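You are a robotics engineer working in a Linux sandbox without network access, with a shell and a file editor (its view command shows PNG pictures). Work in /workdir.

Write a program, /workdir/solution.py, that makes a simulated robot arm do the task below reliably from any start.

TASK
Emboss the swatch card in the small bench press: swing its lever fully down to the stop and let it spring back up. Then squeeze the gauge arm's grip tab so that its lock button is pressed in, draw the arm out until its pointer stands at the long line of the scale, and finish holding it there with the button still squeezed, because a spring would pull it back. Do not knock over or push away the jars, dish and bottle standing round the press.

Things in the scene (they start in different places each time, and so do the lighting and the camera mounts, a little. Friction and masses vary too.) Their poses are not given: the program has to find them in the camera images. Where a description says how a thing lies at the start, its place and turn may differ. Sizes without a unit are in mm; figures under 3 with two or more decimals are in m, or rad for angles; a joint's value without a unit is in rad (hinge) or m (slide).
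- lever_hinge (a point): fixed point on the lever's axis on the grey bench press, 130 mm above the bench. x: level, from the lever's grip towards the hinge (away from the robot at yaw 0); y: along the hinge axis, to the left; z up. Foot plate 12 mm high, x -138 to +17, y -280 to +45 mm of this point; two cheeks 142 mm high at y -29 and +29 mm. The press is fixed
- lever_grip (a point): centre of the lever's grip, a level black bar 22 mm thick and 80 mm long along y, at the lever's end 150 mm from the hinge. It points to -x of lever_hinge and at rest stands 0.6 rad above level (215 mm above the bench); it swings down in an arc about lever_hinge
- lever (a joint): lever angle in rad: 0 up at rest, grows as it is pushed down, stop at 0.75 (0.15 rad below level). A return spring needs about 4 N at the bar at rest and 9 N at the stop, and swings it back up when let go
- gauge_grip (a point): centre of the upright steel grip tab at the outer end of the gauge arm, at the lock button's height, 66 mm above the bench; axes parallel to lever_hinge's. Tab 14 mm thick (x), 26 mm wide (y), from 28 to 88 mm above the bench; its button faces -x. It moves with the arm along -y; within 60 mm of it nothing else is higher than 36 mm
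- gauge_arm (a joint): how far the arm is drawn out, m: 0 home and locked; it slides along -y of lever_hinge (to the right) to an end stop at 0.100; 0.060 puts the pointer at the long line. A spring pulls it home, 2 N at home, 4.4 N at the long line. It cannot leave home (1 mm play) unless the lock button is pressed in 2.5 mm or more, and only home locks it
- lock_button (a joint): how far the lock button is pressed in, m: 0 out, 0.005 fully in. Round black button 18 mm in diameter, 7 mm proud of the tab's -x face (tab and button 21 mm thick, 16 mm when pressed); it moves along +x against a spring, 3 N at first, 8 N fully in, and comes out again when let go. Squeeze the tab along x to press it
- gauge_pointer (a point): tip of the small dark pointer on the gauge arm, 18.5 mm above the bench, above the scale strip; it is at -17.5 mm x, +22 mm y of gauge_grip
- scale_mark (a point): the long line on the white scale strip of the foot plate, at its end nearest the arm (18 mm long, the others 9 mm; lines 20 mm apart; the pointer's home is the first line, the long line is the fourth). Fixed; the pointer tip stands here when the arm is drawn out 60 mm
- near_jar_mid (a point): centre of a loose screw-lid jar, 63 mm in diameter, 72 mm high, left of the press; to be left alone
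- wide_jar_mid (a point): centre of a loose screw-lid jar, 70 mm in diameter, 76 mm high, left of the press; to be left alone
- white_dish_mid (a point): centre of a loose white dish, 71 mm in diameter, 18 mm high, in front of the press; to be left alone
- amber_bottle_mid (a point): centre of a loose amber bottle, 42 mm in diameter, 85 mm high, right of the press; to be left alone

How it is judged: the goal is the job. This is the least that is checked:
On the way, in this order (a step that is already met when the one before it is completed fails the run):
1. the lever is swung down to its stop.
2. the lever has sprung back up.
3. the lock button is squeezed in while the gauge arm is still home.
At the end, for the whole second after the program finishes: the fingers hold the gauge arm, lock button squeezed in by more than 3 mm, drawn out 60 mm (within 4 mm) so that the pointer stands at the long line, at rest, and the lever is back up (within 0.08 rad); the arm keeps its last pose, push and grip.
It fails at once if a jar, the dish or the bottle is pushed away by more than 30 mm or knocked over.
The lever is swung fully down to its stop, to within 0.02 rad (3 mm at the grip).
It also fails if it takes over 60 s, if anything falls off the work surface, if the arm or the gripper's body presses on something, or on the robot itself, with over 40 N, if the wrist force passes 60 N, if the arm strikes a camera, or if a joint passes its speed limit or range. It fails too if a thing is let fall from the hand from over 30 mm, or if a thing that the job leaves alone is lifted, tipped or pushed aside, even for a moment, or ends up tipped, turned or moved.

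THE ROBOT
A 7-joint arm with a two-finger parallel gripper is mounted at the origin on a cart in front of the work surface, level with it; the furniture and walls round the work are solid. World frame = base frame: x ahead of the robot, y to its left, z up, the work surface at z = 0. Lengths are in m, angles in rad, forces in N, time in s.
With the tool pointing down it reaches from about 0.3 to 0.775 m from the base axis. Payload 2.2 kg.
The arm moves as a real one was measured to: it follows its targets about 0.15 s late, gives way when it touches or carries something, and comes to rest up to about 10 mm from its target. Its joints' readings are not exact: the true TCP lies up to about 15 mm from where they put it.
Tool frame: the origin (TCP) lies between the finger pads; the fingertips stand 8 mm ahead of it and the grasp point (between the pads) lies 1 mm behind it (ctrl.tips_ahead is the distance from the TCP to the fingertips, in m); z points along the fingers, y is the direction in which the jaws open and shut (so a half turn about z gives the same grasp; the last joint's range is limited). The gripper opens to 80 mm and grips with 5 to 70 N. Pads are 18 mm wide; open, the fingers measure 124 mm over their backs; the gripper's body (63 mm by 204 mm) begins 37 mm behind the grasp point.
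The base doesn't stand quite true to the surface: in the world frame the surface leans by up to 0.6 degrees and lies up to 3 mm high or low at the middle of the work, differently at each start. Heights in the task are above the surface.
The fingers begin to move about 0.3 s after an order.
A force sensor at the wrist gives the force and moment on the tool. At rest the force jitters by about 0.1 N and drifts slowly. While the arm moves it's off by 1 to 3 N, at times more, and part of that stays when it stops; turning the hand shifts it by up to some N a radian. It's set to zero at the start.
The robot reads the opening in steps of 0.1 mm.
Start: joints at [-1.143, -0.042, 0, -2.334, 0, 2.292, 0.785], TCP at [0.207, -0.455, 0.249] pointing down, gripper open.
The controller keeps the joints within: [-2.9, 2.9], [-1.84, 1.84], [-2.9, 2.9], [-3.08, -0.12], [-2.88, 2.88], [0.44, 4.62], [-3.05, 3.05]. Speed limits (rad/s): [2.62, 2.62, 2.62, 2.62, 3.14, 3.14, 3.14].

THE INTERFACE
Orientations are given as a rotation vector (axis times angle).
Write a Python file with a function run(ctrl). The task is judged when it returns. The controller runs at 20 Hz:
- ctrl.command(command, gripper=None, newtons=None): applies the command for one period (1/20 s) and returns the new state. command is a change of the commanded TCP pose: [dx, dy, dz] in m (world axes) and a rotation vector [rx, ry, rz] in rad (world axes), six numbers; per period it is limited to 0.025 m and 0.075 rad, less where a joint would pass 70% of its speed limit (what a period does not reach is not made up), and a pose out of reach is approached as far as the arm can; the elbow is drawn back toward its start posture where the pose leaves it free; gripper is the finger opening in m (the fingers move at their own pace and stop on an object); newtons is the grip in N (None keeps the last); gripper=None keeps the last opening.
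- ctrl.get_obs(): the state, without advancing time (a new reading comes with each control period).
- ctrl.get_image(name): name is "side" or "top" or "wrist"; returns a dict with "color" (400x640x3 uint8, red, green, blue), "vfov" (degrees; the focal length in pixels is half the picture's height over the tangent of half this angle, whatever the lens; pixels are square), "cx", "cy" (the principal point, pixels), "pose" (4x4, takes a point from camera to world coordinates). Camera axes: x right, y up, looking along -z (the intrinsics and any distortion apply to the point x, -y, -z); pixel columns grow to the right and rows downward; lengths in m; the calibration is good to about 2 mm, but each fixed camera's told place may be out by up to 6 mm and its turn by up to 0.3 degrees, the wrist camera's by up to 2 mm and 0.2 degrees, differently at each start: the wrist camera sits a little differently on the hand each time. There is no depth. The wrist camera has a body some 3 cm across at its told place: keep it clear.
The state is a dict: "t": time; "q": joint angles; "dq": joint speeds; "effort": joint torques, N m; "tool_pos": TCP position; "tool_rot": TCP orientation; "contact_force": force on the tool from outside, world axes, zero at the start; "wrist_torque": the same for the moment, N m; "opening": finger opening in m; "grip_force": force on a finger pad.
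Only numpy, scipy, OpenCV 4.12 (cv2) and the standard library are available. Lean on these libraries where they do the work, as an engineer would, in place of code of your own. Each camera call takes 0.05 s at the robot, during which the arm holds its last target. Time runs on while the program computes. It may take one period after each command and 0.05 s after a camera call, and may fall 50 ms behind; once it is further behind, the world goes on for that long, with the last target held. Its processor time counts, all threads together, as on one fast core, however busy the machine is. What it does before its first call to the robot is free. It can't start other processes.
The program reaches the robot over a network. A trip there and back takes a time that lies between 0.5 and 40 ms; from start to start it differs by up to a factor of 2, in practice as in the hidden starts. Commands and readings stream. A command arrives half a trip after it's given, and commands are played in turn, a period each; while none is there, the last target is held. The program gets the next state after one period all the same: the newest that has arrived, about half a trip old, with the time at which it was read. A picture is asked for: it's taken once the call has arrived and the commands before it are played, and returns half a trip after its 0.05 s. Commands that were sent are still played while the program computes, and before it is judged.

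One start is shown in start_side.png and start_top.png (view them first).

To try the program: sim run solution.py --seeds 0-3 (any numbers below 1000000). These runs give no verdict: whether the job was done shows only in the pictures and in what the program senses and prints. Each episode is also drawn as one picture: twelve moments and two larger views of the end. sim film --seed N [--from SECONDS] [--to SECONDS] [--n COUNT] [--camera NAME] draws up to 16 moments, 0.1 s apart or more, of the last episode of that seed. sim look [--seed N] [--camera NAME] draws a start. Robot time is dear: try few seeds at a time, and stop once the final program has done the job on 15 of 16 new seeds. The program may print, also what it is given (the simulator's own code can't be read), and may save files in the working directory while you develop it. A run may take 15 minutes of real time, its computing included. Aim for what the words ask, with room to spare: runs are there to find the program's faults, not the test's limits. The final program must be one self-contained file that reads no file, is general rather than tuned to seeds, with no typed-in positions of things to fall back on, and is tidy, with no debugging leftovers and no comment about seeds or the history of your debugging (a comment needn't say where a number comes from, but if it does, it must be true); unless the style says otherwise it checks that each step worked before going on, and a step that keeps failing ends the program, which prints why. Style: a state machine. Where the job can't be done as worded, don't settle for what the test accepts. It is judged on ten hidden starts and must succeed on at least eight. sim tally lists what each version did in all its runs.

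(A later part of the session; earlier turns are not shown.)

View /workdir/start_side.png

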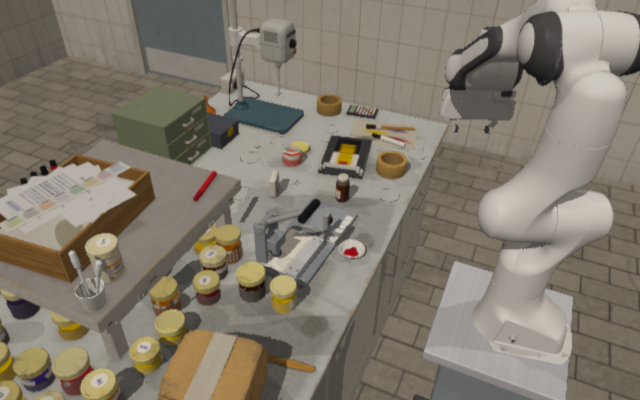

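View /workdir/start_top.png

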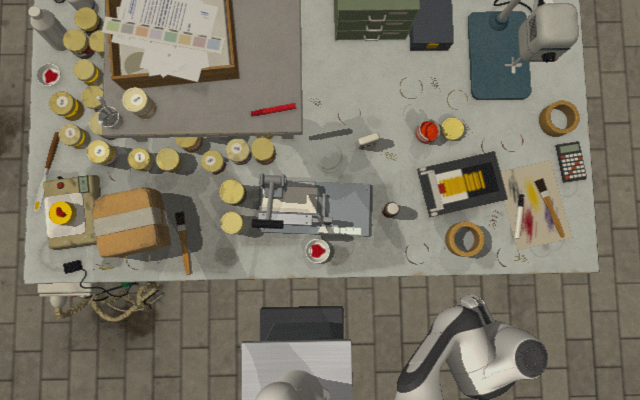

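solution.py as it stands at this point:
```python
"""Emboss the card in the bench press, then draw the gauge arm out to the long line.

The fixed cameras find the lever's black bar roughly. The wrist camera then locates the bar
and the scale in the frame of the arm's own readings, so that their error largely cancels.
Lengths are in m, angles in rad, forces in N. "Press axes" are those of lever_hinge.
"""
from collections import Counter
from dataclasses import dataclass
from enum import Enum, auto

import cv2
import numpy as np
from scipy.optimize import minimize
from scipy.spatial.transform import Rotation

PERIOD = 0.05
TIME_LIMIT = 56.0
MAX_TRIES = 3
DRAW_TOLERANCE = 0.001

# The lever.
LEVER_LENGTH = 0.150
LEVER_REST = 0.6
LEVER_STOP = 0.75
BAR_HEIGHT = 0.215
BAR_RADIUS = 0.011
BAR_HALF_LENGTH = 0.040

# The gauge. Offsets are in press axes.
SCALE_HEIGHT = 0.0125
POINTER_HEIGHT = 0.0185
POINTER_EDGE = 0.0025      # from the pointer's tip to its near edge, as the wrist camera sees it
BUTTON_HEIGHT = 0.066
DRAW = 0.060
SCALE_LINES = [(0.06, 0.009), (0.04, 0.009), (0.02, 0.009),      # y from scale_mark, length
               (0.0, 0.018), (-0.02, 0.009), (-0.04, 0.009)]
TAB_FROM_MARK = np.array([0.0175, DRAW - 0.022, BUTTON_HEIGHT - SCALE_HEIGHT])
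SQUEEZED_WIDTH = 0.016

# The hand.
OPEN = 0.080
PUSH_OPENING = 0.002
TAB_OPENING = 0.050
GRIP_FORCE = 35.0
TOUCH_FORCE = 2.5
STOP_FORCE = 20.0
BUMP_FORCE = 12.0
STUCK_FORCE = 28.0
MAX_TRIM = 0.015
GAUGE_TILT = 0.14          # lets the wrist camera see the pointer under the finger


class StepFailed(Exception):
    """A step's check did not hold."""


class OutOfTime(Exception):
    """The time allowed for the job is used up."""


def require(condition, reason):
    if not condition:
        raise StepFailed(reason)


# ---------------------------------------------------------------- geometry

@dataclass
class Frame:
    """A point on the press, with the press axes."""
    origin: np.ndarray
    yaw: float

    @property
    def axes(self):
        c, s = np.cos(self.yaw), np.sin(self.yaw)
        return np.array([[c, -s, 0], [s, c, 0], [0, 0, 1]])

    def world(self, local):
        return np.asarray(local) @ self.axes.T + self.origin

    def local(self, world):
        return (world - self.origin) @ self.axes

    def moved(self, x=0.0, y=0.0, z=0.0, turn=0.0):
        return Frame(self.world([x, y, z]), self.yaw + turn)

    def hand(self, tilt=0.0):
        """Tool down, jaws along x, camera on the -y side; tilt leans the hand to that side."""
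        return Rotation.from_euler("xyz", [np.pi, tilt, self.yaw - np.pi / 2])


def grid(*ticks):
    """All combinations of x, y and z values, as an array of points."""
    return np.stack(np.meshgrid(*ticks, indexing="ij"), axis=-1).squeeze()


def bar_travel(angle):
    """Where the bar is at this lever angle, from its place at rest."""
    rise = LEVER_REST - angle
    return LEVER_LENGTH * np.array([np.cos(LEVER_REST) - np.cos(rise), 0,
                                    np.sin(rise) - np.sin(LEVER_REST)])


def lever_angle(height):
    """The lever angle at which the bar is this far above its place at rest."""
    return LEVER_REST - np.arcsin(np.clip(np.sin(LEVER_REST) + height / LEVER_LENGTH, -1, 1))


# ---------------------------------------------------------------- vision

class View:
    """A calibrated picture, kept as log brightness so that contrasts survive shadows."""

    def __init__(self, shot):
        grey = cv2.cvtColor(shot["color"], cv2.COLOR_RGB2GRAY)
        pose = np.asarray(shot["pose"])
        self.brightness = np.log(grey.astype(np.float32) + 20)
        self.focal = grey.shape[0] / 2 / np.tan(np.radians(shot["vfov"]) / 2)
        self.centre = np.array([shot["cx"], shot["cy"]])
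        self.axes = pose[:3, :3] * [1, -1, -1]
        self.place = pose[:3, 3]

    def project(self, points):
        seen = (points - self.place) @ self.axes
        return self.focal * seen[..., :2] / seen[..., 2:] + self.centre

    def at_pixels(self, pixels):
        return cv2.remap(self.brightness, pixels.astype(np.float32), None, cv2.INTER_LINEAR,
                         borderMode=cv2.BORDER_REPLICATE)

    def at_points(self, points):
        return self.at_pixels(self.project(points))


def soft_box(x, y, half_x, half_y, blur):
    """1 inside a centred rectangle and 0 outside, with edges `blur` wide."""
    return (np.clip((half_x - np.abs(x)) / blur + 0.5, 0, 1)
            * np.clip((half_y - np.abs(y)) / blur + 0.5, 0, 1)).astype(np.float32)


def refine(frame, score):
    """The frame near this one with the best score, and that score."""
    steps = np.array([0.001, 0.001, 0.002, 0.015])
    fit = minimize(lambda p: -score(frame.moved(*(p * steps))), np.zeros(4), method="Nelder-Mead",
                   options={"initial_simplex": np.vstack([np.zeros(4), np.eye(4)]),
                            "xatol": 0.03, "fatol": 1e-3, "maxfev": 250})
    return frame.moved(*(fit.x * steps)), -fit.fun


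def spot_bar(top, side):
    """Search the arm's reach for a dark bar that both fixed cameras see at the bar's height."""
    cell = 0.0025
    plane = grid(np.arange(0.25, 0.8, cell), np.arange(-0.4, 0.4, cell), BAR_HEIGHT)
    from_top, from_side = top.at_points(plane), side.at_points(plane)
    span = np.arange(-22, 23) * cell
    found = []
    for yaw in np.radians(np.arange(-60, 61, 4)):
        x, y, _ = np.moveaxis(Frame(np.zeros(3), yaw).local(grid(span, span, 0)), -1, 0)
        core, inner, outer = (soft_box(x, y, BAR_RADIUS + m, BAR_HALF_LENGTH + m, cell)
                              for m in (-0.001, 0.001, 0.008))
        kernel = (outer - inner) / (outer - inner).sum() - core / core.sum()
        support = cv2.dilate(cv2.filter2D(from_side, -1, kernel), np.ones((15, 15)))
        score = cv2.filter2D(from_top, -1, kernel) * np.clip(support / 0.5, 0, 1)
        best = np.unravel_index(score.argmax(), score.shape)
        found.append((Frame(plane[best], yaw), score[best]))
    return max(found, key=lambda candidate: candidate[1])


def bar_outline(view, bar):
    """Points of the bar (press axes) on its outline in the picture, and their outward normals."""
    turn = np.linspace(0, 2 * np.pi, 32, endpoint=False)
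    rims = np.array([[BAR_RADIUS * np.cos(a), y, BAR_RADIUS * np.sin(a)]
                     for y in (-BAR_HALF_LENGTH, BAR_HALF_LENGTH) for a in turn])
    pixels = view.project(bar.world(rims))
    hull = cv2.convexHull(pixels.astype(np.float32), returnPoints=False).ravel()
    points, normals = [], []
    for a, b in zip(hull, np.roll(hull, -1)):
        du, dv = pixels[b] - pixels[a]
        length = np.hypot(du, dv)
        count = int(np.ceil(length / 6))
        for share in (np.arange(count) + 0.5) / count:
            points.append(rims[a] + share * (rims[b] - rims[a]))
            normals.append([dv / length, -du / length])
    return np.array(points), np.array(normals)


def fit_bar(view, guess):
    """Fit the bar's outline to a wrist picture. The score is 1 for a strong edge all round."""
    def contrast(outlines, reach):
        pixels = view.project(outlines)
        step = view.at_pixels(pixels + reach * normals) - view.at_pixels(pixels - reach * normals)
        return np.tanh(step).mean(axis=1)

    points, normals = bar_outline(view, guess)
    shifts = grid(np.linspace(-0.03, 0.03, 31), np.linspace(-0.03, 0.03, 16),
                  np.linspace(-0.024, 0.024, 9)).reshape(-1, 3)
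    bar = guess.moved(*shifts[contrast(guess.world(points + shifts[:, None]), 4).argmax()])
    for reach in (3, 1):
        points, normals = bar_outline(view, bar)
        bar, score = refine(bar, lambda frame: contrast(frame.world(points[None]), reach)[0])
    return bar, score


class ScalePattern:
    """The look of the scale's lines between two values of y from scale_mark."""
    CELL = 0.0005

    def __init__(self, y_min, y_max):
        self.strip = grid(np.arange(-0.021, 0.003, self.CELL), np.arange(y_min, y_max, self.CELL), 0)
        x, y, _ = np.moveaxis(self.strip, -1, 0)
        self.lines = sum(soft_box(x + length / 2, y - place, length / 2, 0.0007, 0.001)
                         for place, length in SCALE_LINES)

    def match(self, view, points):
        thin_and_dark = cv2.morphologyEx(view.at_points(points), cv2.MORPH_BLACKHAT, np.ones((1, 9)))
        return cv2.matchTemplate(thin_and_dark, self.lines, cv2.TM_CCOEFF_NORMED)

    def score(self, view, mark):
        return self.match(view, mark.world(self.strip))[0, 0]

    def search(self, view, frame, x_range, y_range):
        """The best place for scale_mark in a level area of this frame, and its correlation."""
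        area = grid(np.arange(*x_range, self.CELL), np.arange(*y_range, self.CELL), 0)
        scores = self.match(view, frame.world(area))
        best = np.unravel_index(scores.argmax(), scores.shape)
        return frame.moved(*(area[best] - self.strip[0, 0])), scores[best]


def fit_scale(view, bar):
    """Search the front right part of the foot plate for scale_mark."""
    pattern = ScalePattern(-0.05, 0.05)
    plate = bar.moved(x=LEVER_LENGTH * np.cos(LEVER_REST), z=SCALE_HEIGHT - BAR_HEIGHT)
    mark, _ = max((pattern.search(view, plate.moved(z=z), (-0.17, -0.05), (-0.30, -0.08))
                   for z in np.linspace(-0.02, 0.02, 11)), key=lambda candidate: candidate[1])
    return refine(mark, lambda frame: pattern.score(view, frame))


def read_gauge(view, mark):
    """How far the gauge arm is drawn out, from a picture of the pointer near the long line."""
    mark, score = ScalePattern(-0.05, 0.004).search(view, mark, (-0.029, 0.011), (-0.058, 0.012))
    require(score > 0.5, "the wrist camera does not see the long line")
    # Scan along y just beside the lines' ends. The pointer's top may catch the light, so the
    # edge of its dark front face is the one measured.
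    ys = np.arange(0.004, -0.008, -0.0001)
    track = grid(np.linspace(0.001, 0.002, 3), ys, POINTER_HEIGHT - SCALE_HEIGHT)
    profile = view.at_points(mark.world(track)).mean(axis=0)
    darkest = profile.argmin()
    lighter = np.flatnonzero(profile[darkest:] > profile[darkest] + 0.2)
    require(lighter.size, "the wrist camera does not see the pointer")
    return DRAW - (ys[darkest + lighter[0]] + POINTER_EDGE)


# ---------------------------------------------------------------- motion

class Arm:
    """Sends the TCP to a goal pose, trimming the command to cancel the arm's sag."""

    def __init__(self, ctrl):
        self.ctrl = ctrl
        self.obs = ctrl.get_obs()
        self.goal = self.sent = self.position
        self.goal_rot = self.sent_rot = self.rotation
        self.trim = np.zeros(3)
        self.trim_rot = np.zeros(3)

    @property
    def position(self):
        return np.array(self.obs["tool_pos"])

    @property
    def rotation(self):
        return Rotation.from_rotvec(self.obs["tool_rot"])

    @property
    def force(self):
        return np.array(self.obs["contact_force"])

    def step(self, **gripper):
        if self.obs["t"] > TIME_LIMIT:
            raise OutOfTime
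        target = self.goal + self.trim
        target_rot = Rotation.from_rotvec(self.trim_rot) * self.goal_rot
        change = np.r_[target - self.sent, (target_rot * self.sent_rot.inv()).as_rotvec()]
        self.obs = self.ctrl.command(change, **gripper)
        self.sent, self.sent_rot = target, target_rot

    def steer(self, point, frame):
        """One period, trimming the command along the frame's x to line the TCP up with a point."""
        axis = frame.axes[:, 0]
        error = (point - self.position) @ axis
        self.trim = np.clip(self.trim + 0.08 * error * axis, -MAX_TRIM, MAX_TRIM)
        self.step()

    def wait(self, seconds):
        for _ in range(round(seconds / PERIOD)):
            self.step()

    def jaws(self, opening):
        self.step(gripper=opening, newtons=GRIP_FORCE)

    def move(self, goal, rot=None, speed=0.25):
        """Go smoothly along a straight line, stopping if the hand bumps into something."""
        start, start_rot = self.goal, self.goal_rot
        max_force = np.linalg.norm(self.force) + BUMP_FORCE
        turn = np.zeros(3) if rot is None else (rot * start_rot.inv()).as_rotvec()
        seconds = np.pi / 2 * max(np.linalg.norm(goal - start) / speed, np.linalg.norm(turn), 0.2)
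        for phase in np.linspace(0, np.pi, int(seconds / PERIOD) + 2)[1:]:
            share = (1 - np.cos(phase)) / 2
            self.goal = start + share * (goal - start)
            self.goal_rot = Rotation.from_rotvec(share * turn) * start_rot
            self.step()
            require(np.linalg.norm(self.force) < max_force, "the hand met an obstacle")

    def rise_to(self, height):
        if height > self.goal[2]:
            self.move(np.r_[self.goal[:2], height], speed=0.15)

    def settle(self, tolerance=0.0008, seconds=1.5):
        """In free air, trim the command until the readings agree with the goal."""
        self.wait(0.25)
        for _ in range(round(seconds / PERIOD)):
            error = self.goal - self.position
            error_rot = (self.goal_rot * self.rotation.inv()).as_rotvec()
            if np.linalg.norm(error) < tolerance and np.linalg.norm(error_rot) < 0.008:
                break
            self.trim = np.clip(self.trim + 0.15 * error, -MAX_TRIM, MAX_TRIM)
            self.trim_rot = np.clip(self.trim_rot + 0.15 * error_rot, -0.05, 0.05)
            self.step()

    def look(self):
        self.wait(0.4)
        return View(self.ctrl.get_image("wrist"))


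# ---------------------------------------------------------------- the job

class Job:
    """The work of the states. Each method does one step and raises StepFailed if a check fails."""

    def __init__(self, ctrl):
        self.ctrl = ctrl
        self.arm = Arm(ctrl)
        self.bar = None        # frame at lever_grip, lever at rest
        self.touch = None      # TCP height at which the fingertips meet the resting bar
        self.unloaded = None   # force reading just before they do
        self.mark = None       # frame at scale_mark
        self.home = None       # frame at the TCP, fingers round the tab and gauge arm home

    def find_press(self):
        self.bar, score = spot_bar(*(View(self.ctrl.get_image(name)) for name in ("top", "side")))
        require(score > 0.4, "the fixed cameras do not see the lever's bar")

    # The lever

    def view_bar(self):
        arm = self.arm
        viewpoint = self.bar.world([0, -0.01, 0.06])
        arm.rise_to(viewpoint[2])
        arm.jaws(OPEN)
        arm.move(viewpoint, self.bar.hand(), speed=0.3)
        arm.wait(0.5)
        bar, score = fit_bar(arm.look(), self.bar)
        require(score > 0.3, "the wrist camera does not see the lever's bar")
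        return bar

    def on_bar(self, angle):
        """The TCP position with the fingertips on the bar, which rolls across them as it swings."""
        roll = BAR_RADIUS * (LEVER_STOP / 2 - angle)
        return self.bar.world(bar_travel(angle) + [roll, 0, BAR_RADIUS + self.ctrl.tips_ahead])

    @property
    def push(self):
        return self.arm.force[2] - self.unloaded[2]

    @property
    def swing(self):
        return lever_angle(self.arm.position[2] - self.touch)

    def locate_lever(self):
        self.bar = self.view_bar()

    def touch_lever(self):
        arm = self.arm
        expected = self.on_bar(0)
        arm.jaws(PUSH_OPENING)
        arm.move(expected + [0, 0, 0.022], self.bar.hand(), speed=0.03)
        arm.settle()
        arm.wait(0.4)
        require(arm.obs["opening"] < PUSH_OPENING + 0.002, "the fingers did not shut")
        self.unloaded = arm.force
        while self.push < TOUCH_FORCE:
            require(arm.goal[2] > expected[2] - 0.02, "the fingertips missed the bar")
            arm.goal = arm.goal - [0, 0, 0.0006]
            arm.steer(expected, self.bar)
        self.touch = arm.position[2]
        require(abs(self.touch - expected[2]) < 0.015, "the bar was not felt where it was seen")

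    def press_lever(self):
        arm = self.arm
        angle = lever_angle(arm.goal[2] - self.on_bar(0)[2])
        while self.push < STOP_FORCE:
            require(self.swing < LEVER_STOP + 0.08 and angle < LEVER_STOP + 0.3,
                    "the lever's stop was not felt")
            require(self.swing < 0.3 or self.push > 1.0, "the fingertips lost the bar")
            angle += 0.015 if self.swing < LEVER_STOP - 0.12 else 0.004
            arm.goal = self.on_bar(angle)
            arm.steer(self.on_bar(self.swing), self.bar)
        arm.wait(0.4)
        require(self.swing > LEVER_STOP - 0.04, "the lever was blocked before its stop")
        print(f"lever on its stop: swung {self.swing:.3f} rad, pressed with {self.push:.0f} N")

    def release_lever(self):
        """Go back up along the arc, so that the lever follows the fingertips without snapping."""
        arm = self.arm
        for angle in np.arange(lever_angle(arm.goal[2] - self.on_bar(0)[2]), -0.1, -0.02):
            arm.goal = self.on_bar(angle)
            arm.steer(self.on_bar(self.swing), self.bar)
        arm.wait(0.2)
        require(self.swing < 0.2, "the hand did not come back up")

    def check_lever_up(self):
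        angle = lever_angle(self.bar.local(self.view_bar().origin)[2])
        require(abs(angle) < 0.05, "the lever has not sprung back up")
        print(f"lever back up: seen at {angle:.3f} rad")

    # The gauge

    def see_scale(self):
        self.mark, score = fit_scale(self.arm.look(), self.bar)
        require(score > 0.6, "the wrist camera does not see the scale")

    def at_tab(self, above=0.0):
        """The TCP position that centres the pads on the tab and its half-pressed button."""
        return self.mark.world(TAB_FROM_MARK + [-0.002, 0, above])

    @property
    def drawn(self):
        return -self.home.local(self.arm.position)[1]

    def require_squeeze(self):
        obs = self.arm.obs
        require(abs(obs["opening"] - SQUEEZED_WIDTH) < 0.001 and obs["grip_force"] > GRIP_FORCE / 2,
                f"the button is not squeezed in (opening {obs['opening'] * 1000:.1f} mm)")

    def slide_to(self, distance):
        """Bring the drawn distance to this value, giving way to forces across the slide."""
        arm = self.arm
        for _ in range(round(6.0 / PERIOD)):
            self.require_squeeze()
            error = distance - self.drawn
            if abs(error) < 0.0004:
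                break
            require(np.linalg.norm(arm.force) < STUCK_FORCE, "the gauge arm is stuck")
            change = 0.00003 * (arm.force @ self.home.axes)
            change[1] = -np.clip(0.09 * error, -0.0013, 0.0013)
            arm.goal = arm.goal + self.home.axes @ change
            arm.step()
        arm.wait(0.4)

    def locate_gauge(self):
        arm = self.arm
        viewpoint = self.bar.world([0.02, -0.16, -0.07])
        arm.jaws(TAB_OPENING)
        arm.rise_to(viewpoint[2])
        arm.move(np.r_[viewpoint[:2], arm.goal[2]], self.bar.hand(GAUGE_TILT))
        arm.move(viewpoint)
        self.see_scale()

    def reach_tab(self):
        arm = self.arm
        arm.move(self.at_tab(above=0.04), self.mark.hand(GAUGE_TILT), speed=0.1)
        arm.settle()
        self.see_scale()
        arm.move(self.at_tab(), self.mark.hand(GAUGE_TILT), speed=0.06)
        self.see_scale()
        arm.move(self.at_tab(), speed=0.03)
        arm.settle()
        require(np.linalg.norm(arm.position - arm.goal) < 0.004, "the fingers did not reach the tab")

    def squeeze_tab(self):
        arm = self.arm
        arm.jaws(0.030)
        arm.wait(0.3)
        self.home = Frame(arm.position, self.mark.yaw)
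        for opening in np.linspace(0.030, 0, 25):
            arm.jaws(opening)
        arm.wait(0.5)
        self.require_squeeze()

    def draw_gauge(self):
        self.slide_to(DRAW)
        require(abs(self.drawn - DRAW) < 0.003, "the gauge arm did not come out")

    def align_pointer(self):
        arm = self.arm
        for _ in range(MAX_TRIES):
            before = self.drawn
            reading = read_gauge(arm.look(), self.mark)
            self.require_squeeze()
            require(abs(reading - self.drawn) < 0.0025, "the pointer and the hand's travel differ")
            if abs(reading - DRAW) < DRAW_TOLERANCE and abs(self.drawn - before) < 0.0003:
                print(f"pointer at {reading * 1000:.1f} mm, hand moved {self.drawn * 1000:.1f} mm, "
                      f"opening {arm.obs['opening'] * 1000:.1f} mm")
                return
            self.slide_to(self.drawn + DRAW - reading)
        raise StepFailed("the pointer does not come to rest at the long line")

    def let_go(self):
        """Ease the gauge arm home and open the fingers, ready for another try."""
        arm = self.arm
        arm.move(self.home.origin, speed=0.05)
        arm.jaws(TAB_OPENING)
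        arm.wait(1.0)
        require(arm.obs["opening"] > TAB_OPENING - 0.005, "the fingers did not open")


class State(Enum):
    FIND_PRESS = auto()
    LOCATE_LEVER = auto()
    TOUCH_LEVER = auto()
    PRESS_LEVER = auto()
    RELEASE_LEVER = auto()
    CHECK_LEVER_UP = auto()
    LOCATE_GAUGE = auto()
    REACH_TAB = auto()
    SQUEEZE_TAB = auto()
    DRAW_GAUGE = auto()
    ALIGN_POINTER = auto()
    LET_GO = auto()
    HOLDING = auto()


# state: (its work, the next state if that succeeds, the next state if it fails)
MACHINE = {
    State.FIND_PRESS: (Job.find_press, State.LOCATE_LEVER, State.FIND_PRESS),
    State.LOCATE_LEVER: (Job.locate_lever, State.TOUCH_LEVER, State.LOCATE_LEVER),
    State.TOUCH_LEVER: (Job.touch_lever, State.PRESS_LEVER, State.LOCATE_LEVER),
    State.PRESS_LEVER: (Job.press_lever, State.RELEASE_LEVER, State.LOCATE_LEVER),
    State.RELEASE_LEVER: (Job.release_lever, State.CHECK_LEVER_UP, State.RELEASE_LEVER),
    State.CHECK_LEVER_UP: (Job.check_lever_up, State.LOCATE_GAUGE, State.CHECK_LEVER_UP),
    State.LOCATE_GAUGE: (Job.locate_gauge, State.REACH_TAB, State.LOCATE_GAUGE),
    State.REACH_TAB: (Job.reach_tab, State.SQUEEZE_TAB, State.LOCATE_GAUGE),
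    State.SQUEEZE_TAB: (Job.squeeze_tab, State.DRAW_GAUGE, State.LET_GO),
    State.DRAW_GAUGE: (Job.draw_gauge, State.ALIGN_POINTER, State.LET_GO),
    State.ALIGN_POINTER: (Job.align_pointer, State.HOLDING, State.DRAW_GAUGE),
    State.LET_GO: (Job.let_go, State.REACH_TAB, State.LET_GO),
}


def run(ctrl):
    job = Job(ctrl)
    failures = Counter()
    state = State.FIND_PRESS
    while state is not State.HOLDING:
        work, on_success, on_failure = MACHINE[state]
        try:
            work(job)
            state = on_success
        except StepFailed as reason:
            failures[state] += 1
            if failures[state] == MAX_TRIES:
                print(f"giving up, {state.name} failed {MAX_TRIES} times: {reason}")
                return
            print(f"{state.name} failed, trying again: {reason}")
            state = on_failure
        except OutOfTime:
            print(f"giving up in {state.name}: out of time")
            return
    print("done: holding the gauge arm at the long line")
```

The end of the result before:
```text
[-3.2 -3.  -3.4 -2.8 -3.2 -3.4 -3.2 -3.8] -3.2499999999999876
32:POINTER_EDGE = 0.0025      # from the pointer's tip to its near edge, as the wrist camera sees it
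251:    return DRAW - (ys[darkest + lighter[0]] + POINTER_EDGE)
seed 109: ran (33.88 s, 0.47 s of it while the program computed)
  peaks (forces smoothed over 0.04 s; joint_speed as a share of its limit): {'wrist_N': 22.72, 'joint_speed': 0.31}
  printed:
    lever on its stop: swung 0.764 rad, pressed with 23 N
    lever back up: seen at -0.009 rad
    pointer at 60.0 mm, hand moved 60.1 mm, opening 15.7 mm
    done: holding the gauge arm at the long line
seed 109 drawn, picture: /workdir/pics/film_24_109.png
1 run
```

```bash
cd /workdir; sed -i 's/^POINTER_EDGE = 0.0025      #/POINTER_EDGE = 0.003       #/' solution.py; sim run solution.py --seeds 200-207 | grep -v 'drawn,'; sed -n '15,50p;236,345p' solution.py
```

```text
seed 200: ran (34.8 s, 0.47 s of it while the program computed)
  peaks (forces smoothed over 0.04 s; joint_speed as a share of its limit): {'wrist_N': 22.3, 'joint_speed': 0.26}
  printed:
    lever on its stop: swung 0.763 rad, pressed with 22 N
    lever back up: seen at -0.009 rad
    pointer at 59.7 mm, hand moved 60.2 mm, opening 15.8 mm
    done: holding the gauge arm at the long line
seed 201: ran (34.48 s, 0.45 s of it while the program computed)
  peaks (forces smoothed over 0.04 s; joint_speed as a share of its limit): {'wrist_N': 22.24, 'joint_speed': 0.23}
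  printed:
    lever on its stop: swung 0.764 rad, pressed with 22 N
    lever back up: seen at -0.004 rad
    pointer at 59.8 mm, hand moved 60.0 mm, opening 15.7 mm
    done: holding the gauge arm at the long line
seed 202: ran (34.43 s, 0.42 s of it while the program computed)
  peaks (forces smoothed over 0.04 s; joint_speed as a share of its limit): {'wrist_N': 23.23, 'joint_speed': 0.22}
  printed:
    lever on its stop: swung 0.763 rad, pressed with 22 N
    lever back up: seen at -0.006 rad
    pointer at 59.7 mm, hand moved 60.1 mm, opening 15.7 mm
    done: holding the gauge arm at the long line
seed 203: ran (33.77 s, 0.46 s of it while the program computed)
  peaks (forces smoothed over 0.04 s; joint_speed as a share of its limit): {'wrist_N': 22.45, 'joint_speed': 0.24}
  printed:
    lever on its stop: swung 0.764 rad, pressed with 22 N
    lever back up: seen at -0.002 rad
    pointer at 59.7 mm, hand moved 60.2 mm, opening 15.7 mm
    done: holding the gauge arm at the long line
seed 204: ran (36.34 s, 0.46 s of it while the program computed)
  peaks (forces smoothed over 0.04 s; joint_speed as a share of its limit): {'wrist_N': 22.59, 'joint_speed': 0.28}
  printed:
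    lever on its stop: swung 0.761 rad, pressed with 22 N
    lever back up: seen at -0.009 rad
    pointer at 59.8 mm, hand moved 60.6 mm, opening 15.7 mm
    done: holding the gauge arm at the long line
seed 205: ran (34.09 s, 0.51 s of it while the program computed)
  peaks (forces smoothed over 0.04 s; joint_speed as a share of its limit): {'wrist_N': 21.94, 'joint_speed': 0.25}
  printed:
    lever on its stop: swung 0.761 rad, pressed with 22 N
    lever back up: seen at -0.006 rad
    pointer at 59.5 mm, hand moved 59.8 mm, opening 15.7 mm
    done: holding the gauge arm at the long line
seed 206: ran (34.05 s, 0.49 s of it while the program computed)
  peaks (forces smoothed over 0.04 s; joint_speed as a share of its limit): {'wrist_N': 22.1, 'joint_speed': 0.27}
  printed:
    lever on its stop: swung 0.763 rad, pressed with 22 N
    lever back up: seen at -0.009 rad
    pointer at 59.6 mm, hand moved 59.9 mm, opening 15.7 mm
    done: holding the gauge arm at the long line
seed 207: ran (34.26 s, 0.51 s of it while the program computed)
  peaks (forces smoothed over 0.04 s; joint_speed as a share of its limit): {'wrist_N': 22.76, 'joint_speed': 0.22}
  printed:
    lever on its stop: swung 0.760 rad, pressed with 22 N
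    lever back up: seen at -0.002 rad
    pointer at 59.6 mm, hand moved 60.0 mm, opening 15.8 mm
    done: holding the gauge arm at the long line
8 run

PERIOD = 0.05
TIME_LIMIT = 56.0
MAX_TRIES = 3
DRAW_TOLERANCE = 0.001

# The lever.
LEVER_LENGTH = 0.150
LEVER_REST = 0.6
LEVER_STOP = 0.75
BAR_HEIGHT = 0.215
BAR_RADIUS = 0.011
BAR_HALF_LENGTH = 0.040

# The gauge. Offsets are in press axes.
SCALE_HEIGHT = 0.0125
POINTER_HEIGHT = 0.0185
POINTER_EDGE = 0.003       # from the pointer's tip to its near edge, as the wrist camera sees it
BUTTON_HEIGHT = 0.066
DRAW = 0.060
SCALE_LINES = [(0.06, 0.009), (0.04, 0.009), (0.02, 0.009),      # y from scale_mark, length
               (0.0, 0.018), (-0.02, 0.009), (-0.04, 0.009)]
TAB_FROM_MARK = np.array([0.0175, DRAW - 0.022, BUTTON_HEIGHT - SCALE_HEIGHT])
SQUEEZED_WIDTH = 0.016

# The hand.
OPEN = 0.080
PUSH_OPENING = 0.002
TAB_OPENING = 0.050
GRIP_FORCE = 35.0
TOUCH_FORCE = 2.5
STOP_FORCE = 20.0
BUMP_FORCE = 12.0
STUCK_FORCE = 28.0
MAX_TRIM = 0.015
GAUGE_TILT = 0.14          # lets the wrist camera see the pointer under the finger
    return refine(mark, lambda frame: pattern.score(view, frame))


def read_gauge(view, mark):
    """How far the gauge arm is drawn out, from a picture of the pointer near the long line."""
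    mark, score = ScalePattern(-0.05, 0.004).search(view, mark, (-0.029, 0.011), (-0.058, 0.012))
    require(score > 0.5, "the wrist camera does not see the long line")
    # Scan along y just beside the lines' ends. The pointer's top may catch the light, so the
    # edge of its dark front face is the one measured.
    ys = np.arange(0.004, -0.008, -0.0001)
    track = grid(np.linspace(0.001, 0.002, 3), ys, POINTER_HEIGHT - SCALE_HEIGHT)
    profile = view.at_points(mark.world(track)).mean(axis=0)
    darkest = profile.argmin()
    lighter = np.flatnonzero(profile[darkest:] > profile[darkest] + 0.2)
    require(lighter.size, "the wrist camera does not see the pointer")
    return DRAW - (ys[darkest + lighter[0]] + POINTER_EDGE)


# ---------------------------------------------------------------- motion

class Arm:
    """Sends the TCP to a goal pose, trimming the command to cancel the arm's sag."""

    def __init__(self, ctrl):
        self.ctrl = ctrl
        self.obs = ctrl.get_obs()
        self.goal = self.sent = self.position
        self.goal_rot = self.sent_rot = self.rotation
        self.trim = np.zeros(3)
        self.trim_rot = np.zeros(3)

    @property
    def position(self):
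        return np.array(self.obs["tool_pos"])

    @property
    def rotation(self):
        return Rotation.from_rotvec(self.obs["tool_rot"])

    @property
    def force(self):
        return np.array(self.obs["contact_force"])

    def step(self, **gripper):
        if self.obs["t"] > TIME_LIMIT:
            raise OutOfTime
        target = self.goal + self.trim
        target_rot = Rotation.from_rotvec(self.trim_rot) * self.goal_rot
        change = np.r_[target - self.sent, (target_rot * self.sent_rot.inv()).as_rotvec()]
        self.obs = self.ctrl.command(change, **gripper)
        self.sent, self.sent_rot = target, target_rot

    def steer(self, point, frame):
        """One period, trimming the command along the frame's x to line the TCP up with a point."""
        axis = frame.axes[:, 0]
        error = (point - self.position) @ axis
        self.trim = np.clip(self.trim + 0.08 * error * axis, -MAX_TRIM, MAX_TRIM)
        self.step()

    def wait(self, seconds):
        for _ in range(round(seconds / PERIOD)):
            self.step()

    def jaws(self, opening):
        self.step(gripper=opening, newtons=GRIP_FORCE)

    def move(self, goal, rot=None, speed=0.25):
        """Go smoothly along a straight line, stopping if the hand bumps into something."""
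        start, start_rot = self.goal, self.goal_rot
        max_force = np.linalg.norm(self.force) + BUMP_FORCE
        turn = np.zeros(3) if rot is None else (rot * start_rot.inv()).as_rotvec()
        seconds = np.pi / 2 * max(np.linalg.norm(goal - start) / speed, np.linalg.norm(turn), 0.2)
        for phase in np.linspace(0, np.pi, int(seconds / PERIOD) + 2)[1:]:
            share = (1 - np.cos(phase)) / 2
            self.goal = start + share * (goal - start)
            self.goal_rot = Rotation.from_rotvec(share * turn) * start_rot
            self.step()
            require(np.linalg.norm(self.force) < max_force, "the hand met an obstacle")

    def rise_to(self, height):
        if height > self.goal[2]:
            self.move(np.r_[self.goal[:2], height], speed=0.15)

    def settle(self, tolerance=0.0008, seconds=1.5):
        """In free air, trim the command until the readings agree with the goal."""
        self.wait(0.25)
        for _ in range(round(seconds / PERIOD)):
            error = self.goal - self.position
            error_rot = (self.goal_rot * self.rotation.inv()).as_rotvec()
            if np.linalg.norm(error) < tolerance and np.linalg.norm(error_rot) < 0.008:
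                break
            self.trim = np.clip(self.trim + 0.15 * error, -MAX_TRIM, MAX_TRIM)
            self.trim_rot = np.clip(self.trim_rot + 0.15 * error_rot, -0.05, 0.05)
            self.step()

    def look(self):
        self.wait(0.4)
        return View(self.ctrl.get_image("wrist"))


# ---------------------------------------------------------------- the job

class Job:
    """The work of the states. Each method does one step and raises StepFailed if a check fails."""

    def __init__(self, ctrl):
        self.ctrl = ctrl
        self.arm = Arm(ctrl)
        self.bar = None        # frame at lever_grip, lever at rest
        self.touch = None      # TCP height at which the fingertips meet the resting bar
```

```bash
cd /workdir; sim run solution.py --seeds 208-215 | grep -v 'drawn,'; sim tally; python3 - <<'E'
import cv2,glob,numpy as np,subprocess
W=[];D=[]
for s in range(200,216):
    im=cv2.imread(glob.glob(f'pics/film_*_{s}.png')[0]);W.append(cv2.resize(im[880:1080,230:430],None,fx=1.8,fy=1.8))
    p=subprocess.run(f'sim film --seed {s} --n 2 --camera top',shell=True,capture_output=True,text=True).stdout.split()[-1]
    t=cv2.imread(p);w=t.shape[1]//2;a,b=t[:,:w],t[:,w:2*w]
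    g=[cv2.cvtColor(x,cv2.COLOR_BGR2GRAY) for x in(a,b)];h=t.shape[0]
    D.append(cv2.resize(np.dstack([g[0],g[0],g[1]])[int(.3*h):int(.75*h),int(.25*w):int(.7*w)],(440,330)))
print(t.shape)
for n,L in(('z',W),('z2',D)): cv2.imwrite(n+'.png',np.vstack([np.hstack(L[i:i+4]) for i in range(0,16,4)]))
E
```

View /workdir/z.png

View /workdir/z2.png

```text
seed 208: ran (34.33 s, 0.54 s of it while the program computed)
  peaks (forces smoothed over 0.04 s; joint_speed as a share of its limit): {'wrist_N': 23.1, 'joint_speed': 0.23}
  printed:
    lever on its stop: swung 0.766 rad, pressed with 23 N
    lever back up: seen at -0.004 rad
    pointer at 60.2 mm, hand moved 60.2 mm, opening 15.7 mm
    done: holding the gauge arm at the long line
seed 209: ran (34.64 s, 0.47 s of it while the program computed)
  peaks (forces smoothed over 0.04 s; joint_speed as a share of its limit): {'wrist_N': 22.87, 'joint_speed': 0.28}
  printed:
    lever on its stop: swung 0.760 rad, pressed with 22 N
    lever back up: seen at -0.007 rad
    pointer at 59.8 mm, hand moved 60.4 mm, opening 15.7 mm
    done: holding the gauge arm at the long line
seed 210: ran (34.56 s, 0.45 s of it while the program computed)
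  peaks (forces smoothed over 0.04 s; joint_speed as a share of its limit): {'wrist_N': 21.97, 'joint_speed': 0.3}
  printed:
    lever on its stop: swung 0.763 rad, pressed with 22 N
    lever back up: seen at -0.011 rad
    pointer at 59.4 mm, hand moved 60.3 mm, opening 15.7 mm
    done: holding the gauge arm at the long line
seed 211: ran (34.93 s, 0.52 s of it while the program computed)
  peaks (forces smoothed over 0.04 s; joint_speed as a share of its limit): {'wrist_N': 22.4, 'joint_speed': 0.21}
  printed:
    lever on its stop: swung 0.763 rad, pressed with 22 N
    lever back up: seen at -0.004 rad
    pointer at 59.3 mm, hand moved 60.1 mm, opening 15.7 mm
    done: holding the gauge arm at the long line
seed 212: ran (34.43 s, 0.47 s of it while the program computed)
  peaks (forces smoothed over 0.04 s; joint_speed as a share of its limit): {'wrist_N': 22.53, 'joint_speed': 0.25}
  printed:
    lever on its stop: swung 0.763 rad, pressed with 22 N
    lever back up: seen at -0.004 rad
    pointer at 59.5 mm, hand moved 60.4 mm, opening 15.7 mm
    done: holding the gauge arm at the long line
seed 213: ran (33.97 s, 0.43 s of it while the program computed)
  peaks (forces smoothed over 0.04 s; joint_speed as a share of its limit): {'wrist_N': 22.44, 'joint_speed': 0.24}
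  printed:
    lever on its stop: swung 0.764 rad, pressed with 22 N
    lever back up: seen at -0.003 rad
    pointer at 59.7 mm, hand moved 60.1 mm, opening 15.7 mm
    done: holding the gauge arm at the long line
seed 214: ran (33.22 s, 0.51 s of it while the program computed)
  peaks (forces smoothed over 0.04 s; joint_speed as a share of its limit): {'wrist_N': 23.07, 'joint_speed': 0.23}
  printed:
    lever on its stop: swung 0.767 rad, pressed with 22 N
    lever back up: seen at -0.003 rad
    pointer at 59.5 mm, hand moved 60.1 mm, opening 15.7 mm
    done: holding the gauge arm at the long line
seed 215: ran (2.44 s, 0.68 s of it while the program computed)
  peaks (forces smoothed over 0.04 s; joint_speed as a share of its limit): {'wrist_N': 0.07, 'joint_speed': 0.0}
  printed:
    FIND_PRESS failed, trying again: the fixed cameras do not see the lever's bar
    FIND_PRESS failed, trying again: the fixed cameras do not see the lever's bar
    giving up, FIND_PRESS failed 3 times: the fixed cameras do not see the lever's bar
8 run
version 1, probe0.py: 2 runs, on seeds 0-1; peak wrist force 0 N, highest fall 0 mm, largest shift of a thing to be left alone 0 mm
version 2, probe1.py: 3 runs, on seeds 0-1,11; peak wrist force 2 N, highest fall 0 mm, largest shift of a thing to be left alone 0 mm
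version 3, dev.py: 2 runs, on seeds 0-1; peak wrist force 26 N, highest fall 0 mm, largest shift of a thing to be left alone 0 mm
version 4, dev.py: 4 runs, on seeds 4-6,11; peak wrist force 24 N, highest fall 0 mm, largest shift of a thing to be left alone 0 mm
version 5, solution.py: 10 runs, on seeds 100-109; peak wrist force 23 N, highest fall 0 mm, largest shift of a thing to be left alone 0 mm
version 6, dev.py: 2 runs, on seeds 105,109; peak wrist force 23 N, highest fall 0 mm, largest shift of a thing to be left alone 0 mm
version 7, solution.py: 1 runs, on seeds 109; peak wrist force 23 N, highest fall 0 mm, largest shift of a thing to be left alone 0 mm
version 8, solution.py as it stands: 16 runs, on seeds 200-215; peak wrist force 23 N, highest fall 0 mm, largest shift of a thing to be left alone 0 mm
Traceback (most recent call last):
  File "<stdin>", line 4, in <module>
IndexError: list index out of range
```

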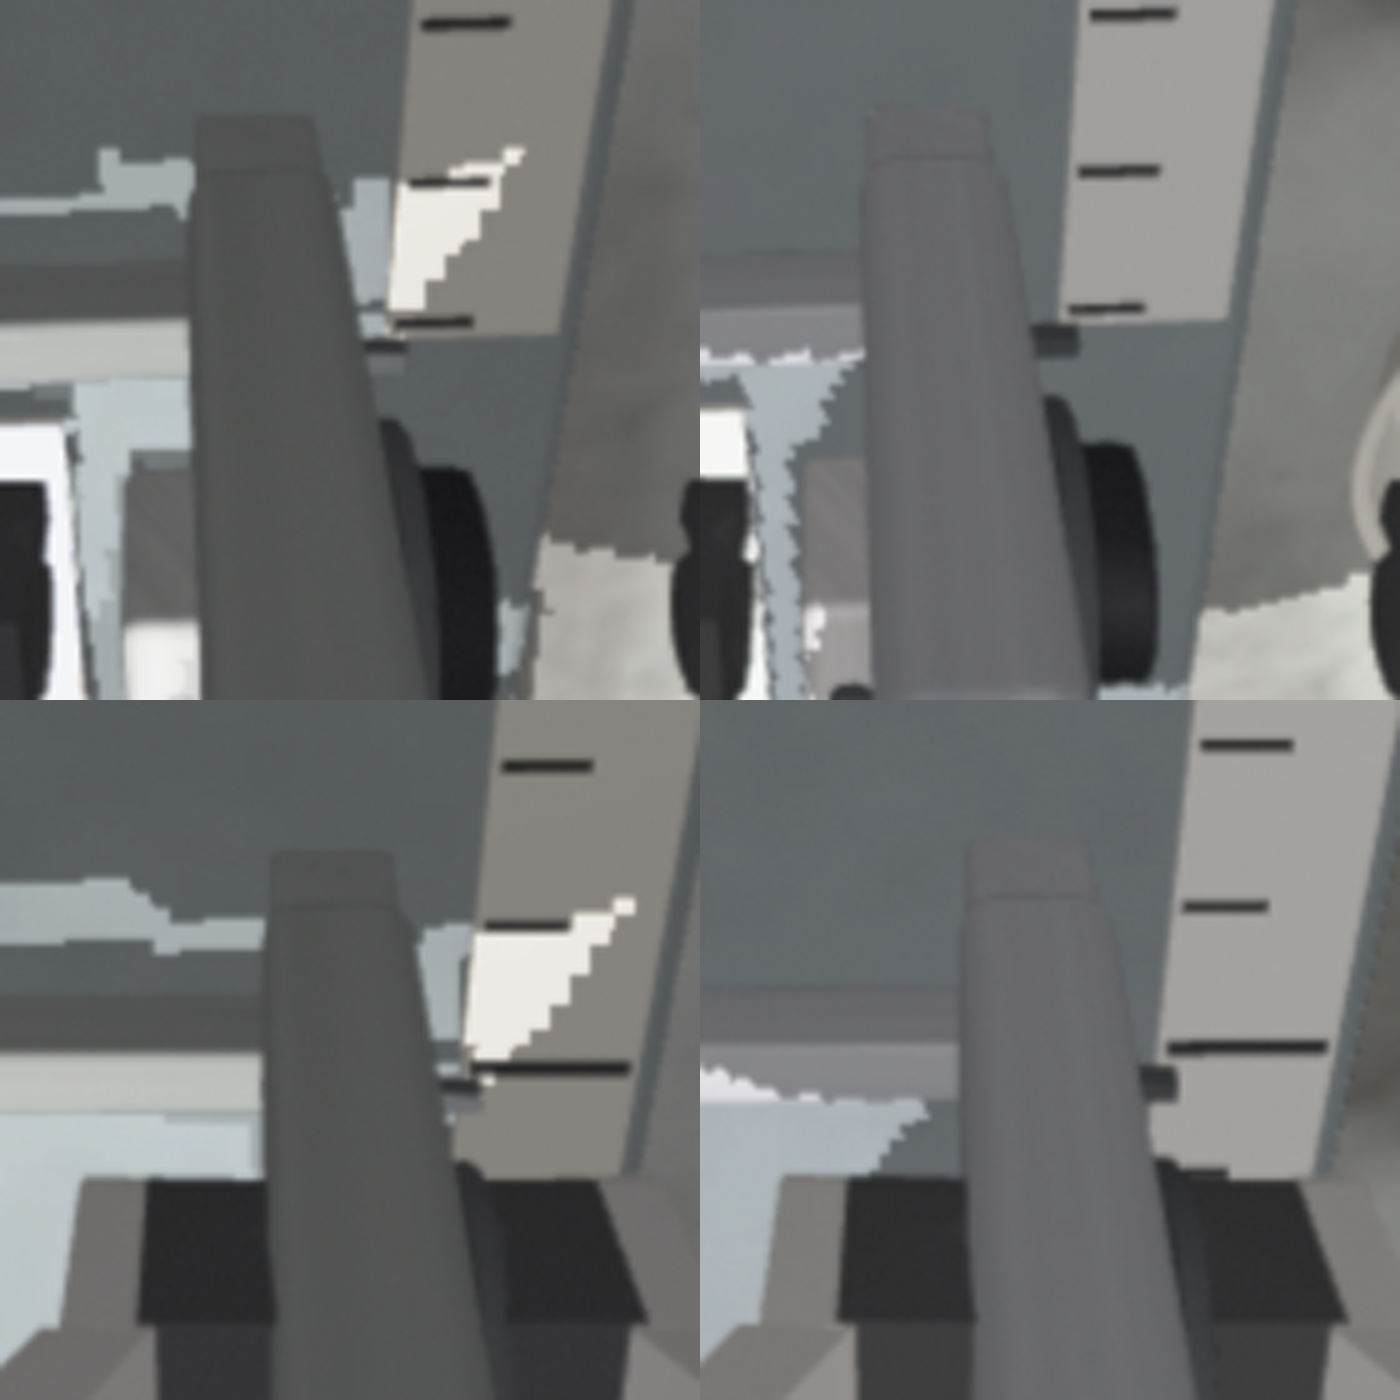

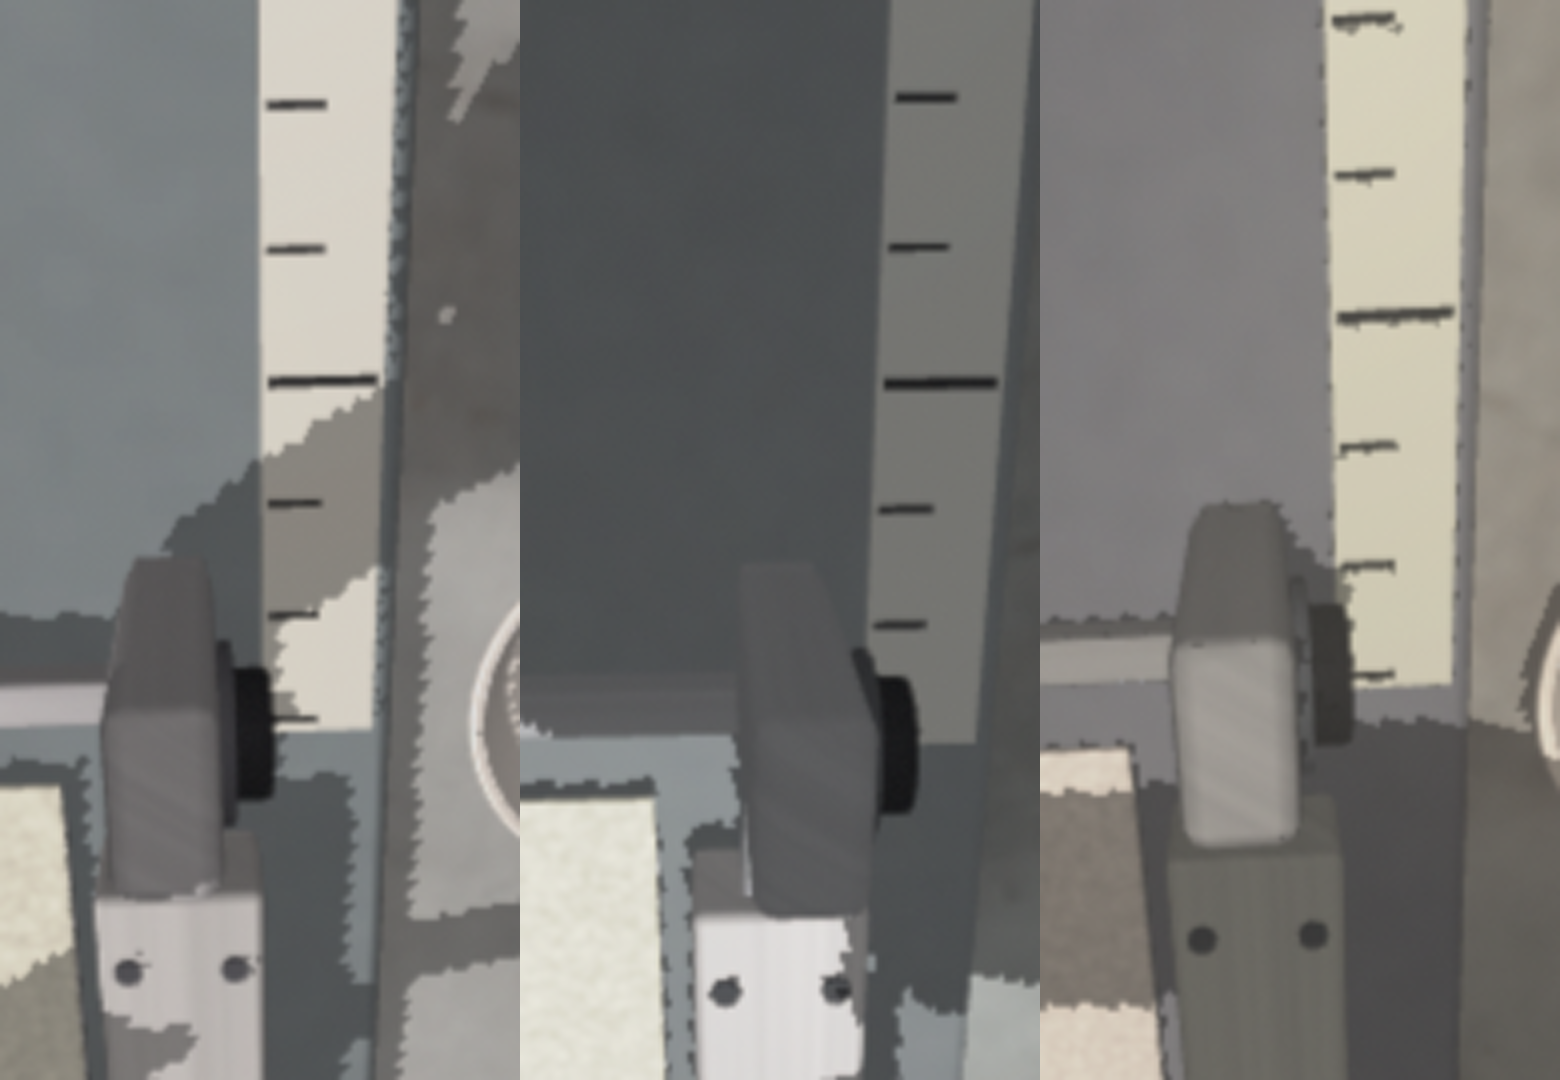

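```bash
cd /workdir; ls pics | grep -E '_2[01][0-9]'; sim film --seed 200 --n 2 --camera top; python3 - <<'E'
import cv2,glob,numpy as np,subprocess,pickle
from solution import *
P=[subprocess.run(f'sim look --seed 215 --camera {c}',shell=True,capture_output=True,text=True).stdout.split()[-1] for c in('top','side')]
I=[cv2.imread(p) for p in P]
cv2.imwrite('z2.png',np.hstack([cv2.resize(i[130:300,190:430],None,fx=3,fy=3,interpolation=cv2.INTER_CUBIC) for i in I]))
W=[]
for s in range(200,216):
    f=glob.glob(f'pics/film_*_{s}.png')
    W.append(cv2.resize(cv2.imread(f[0])[880:1080,230:430],(360,360)) if f else np.zeros((360,360,3),np.uint8))
cv2.imwrite('z.png',np.vstack([np.hstack(W[i:i+4]) for i in range(0,16,4)]))
E
```

View /workdir/z.png

View /workdir/z2.png

```text
film_32_200.png
film_32_201.png
film_32_202.png
film_32_203.png
film_32_204.png
film_32_205.png
film_32_206.png
film_32_207.png
film_40_208.png
film_40_209.png
film_40_210.png
film_40_211.png
film_40_212.png
film_40_213.png
film_40_214.png
part_10_207.png
part_11_208.png
part_12_209.png
part_13_210.png
part_14_211.png
part_15_212.png
part_16_213.png
part_17_214.png
part_3_200.png
part_4_201.png
part_5_202.png
part_6_203.png
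part_7_204.png
part_8_205.png
part_9_206.png
picture: /workdir/pics/part_18_200.png
```

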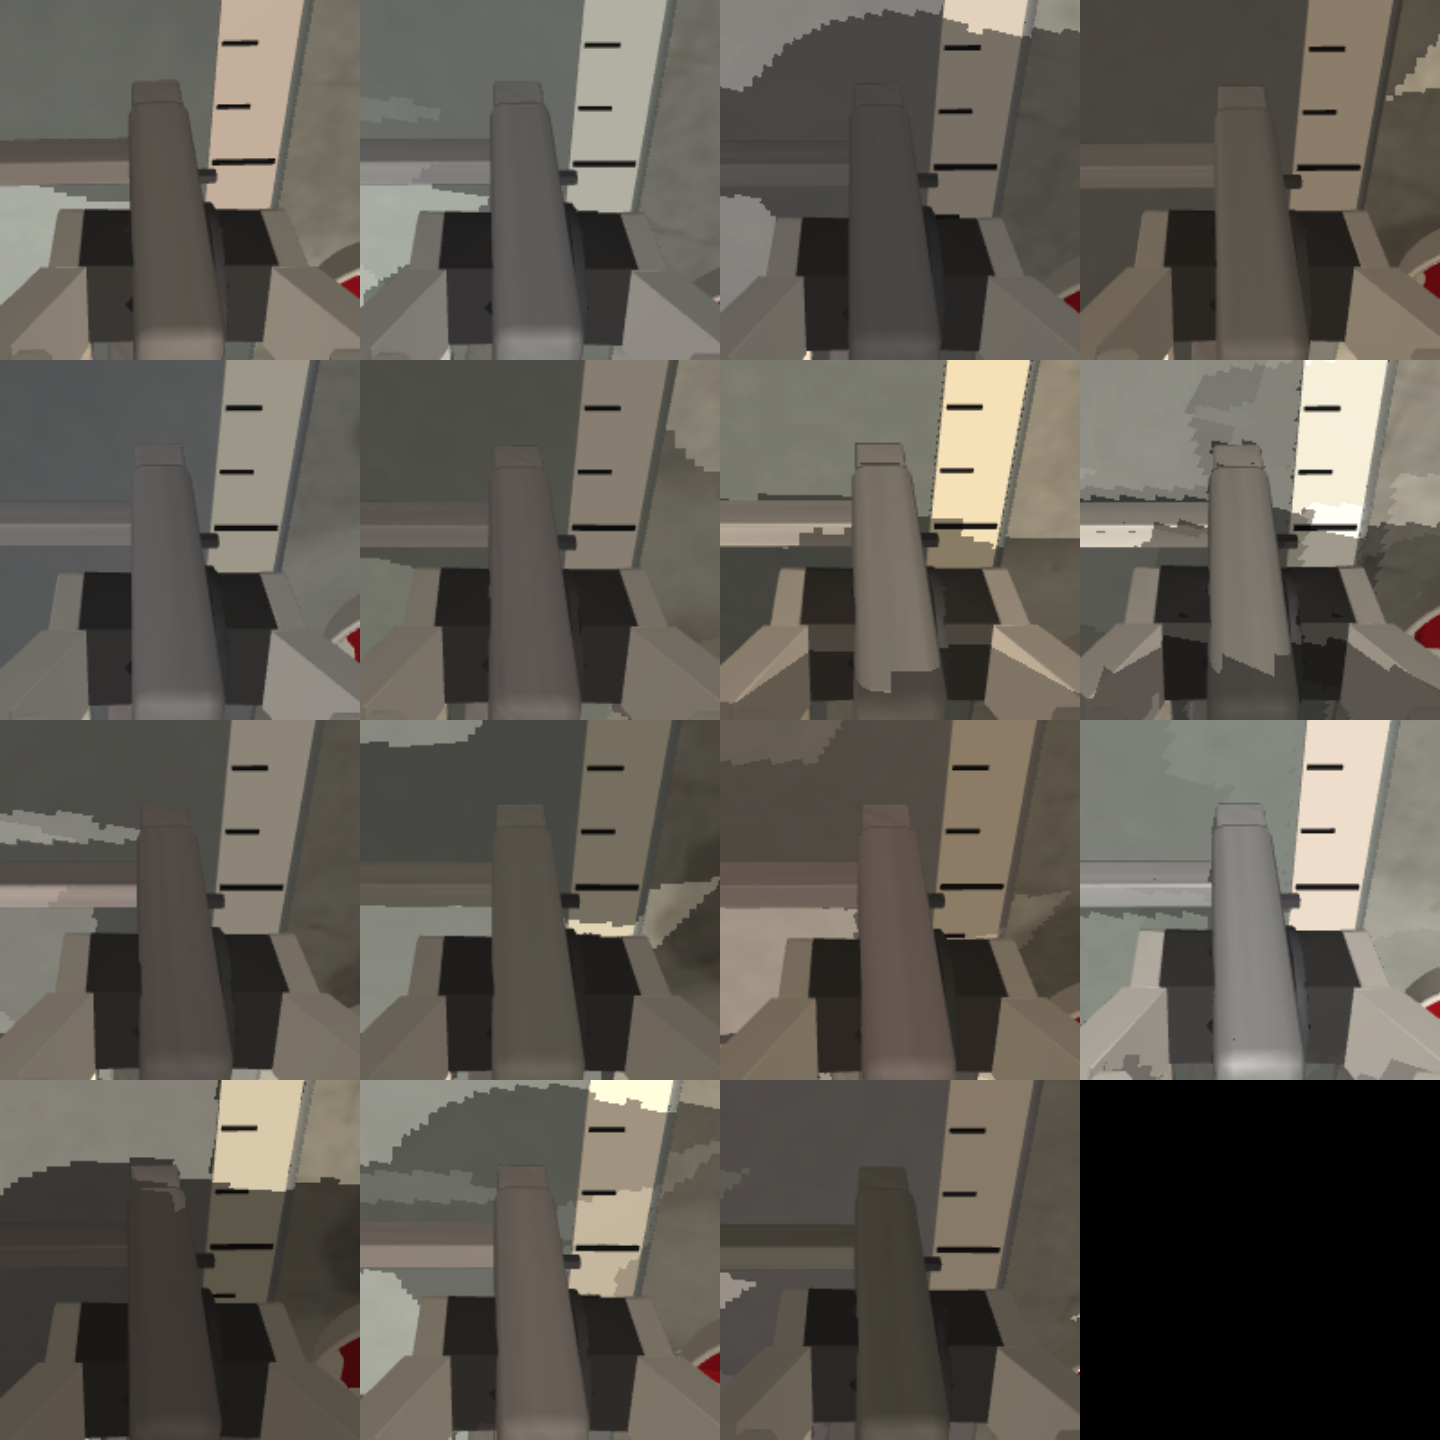

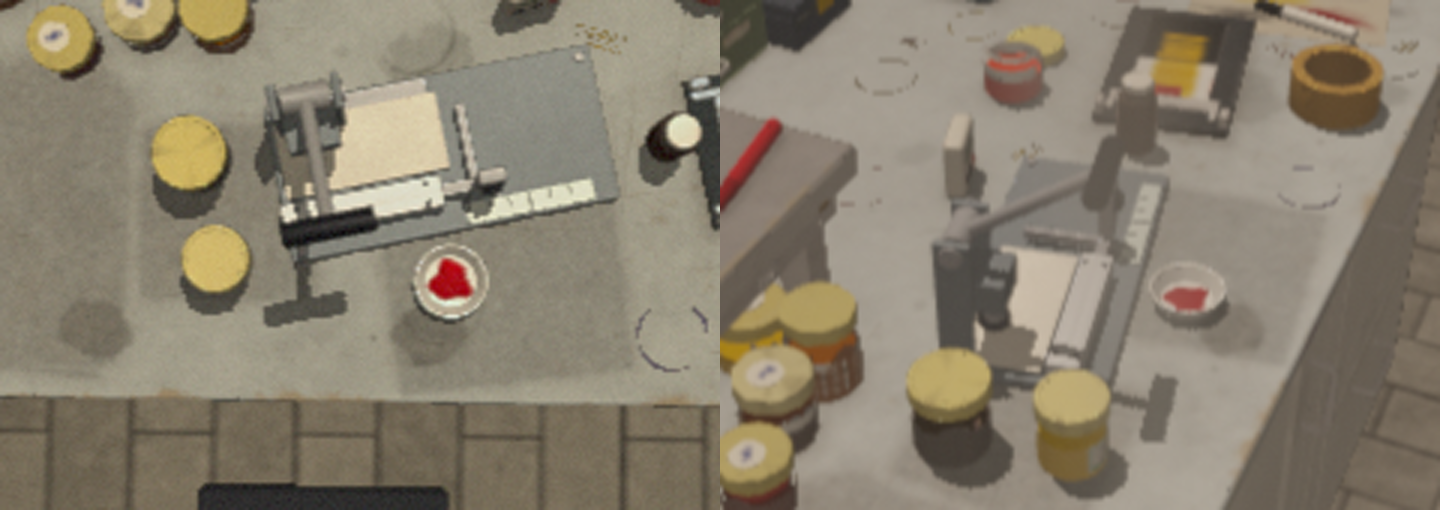

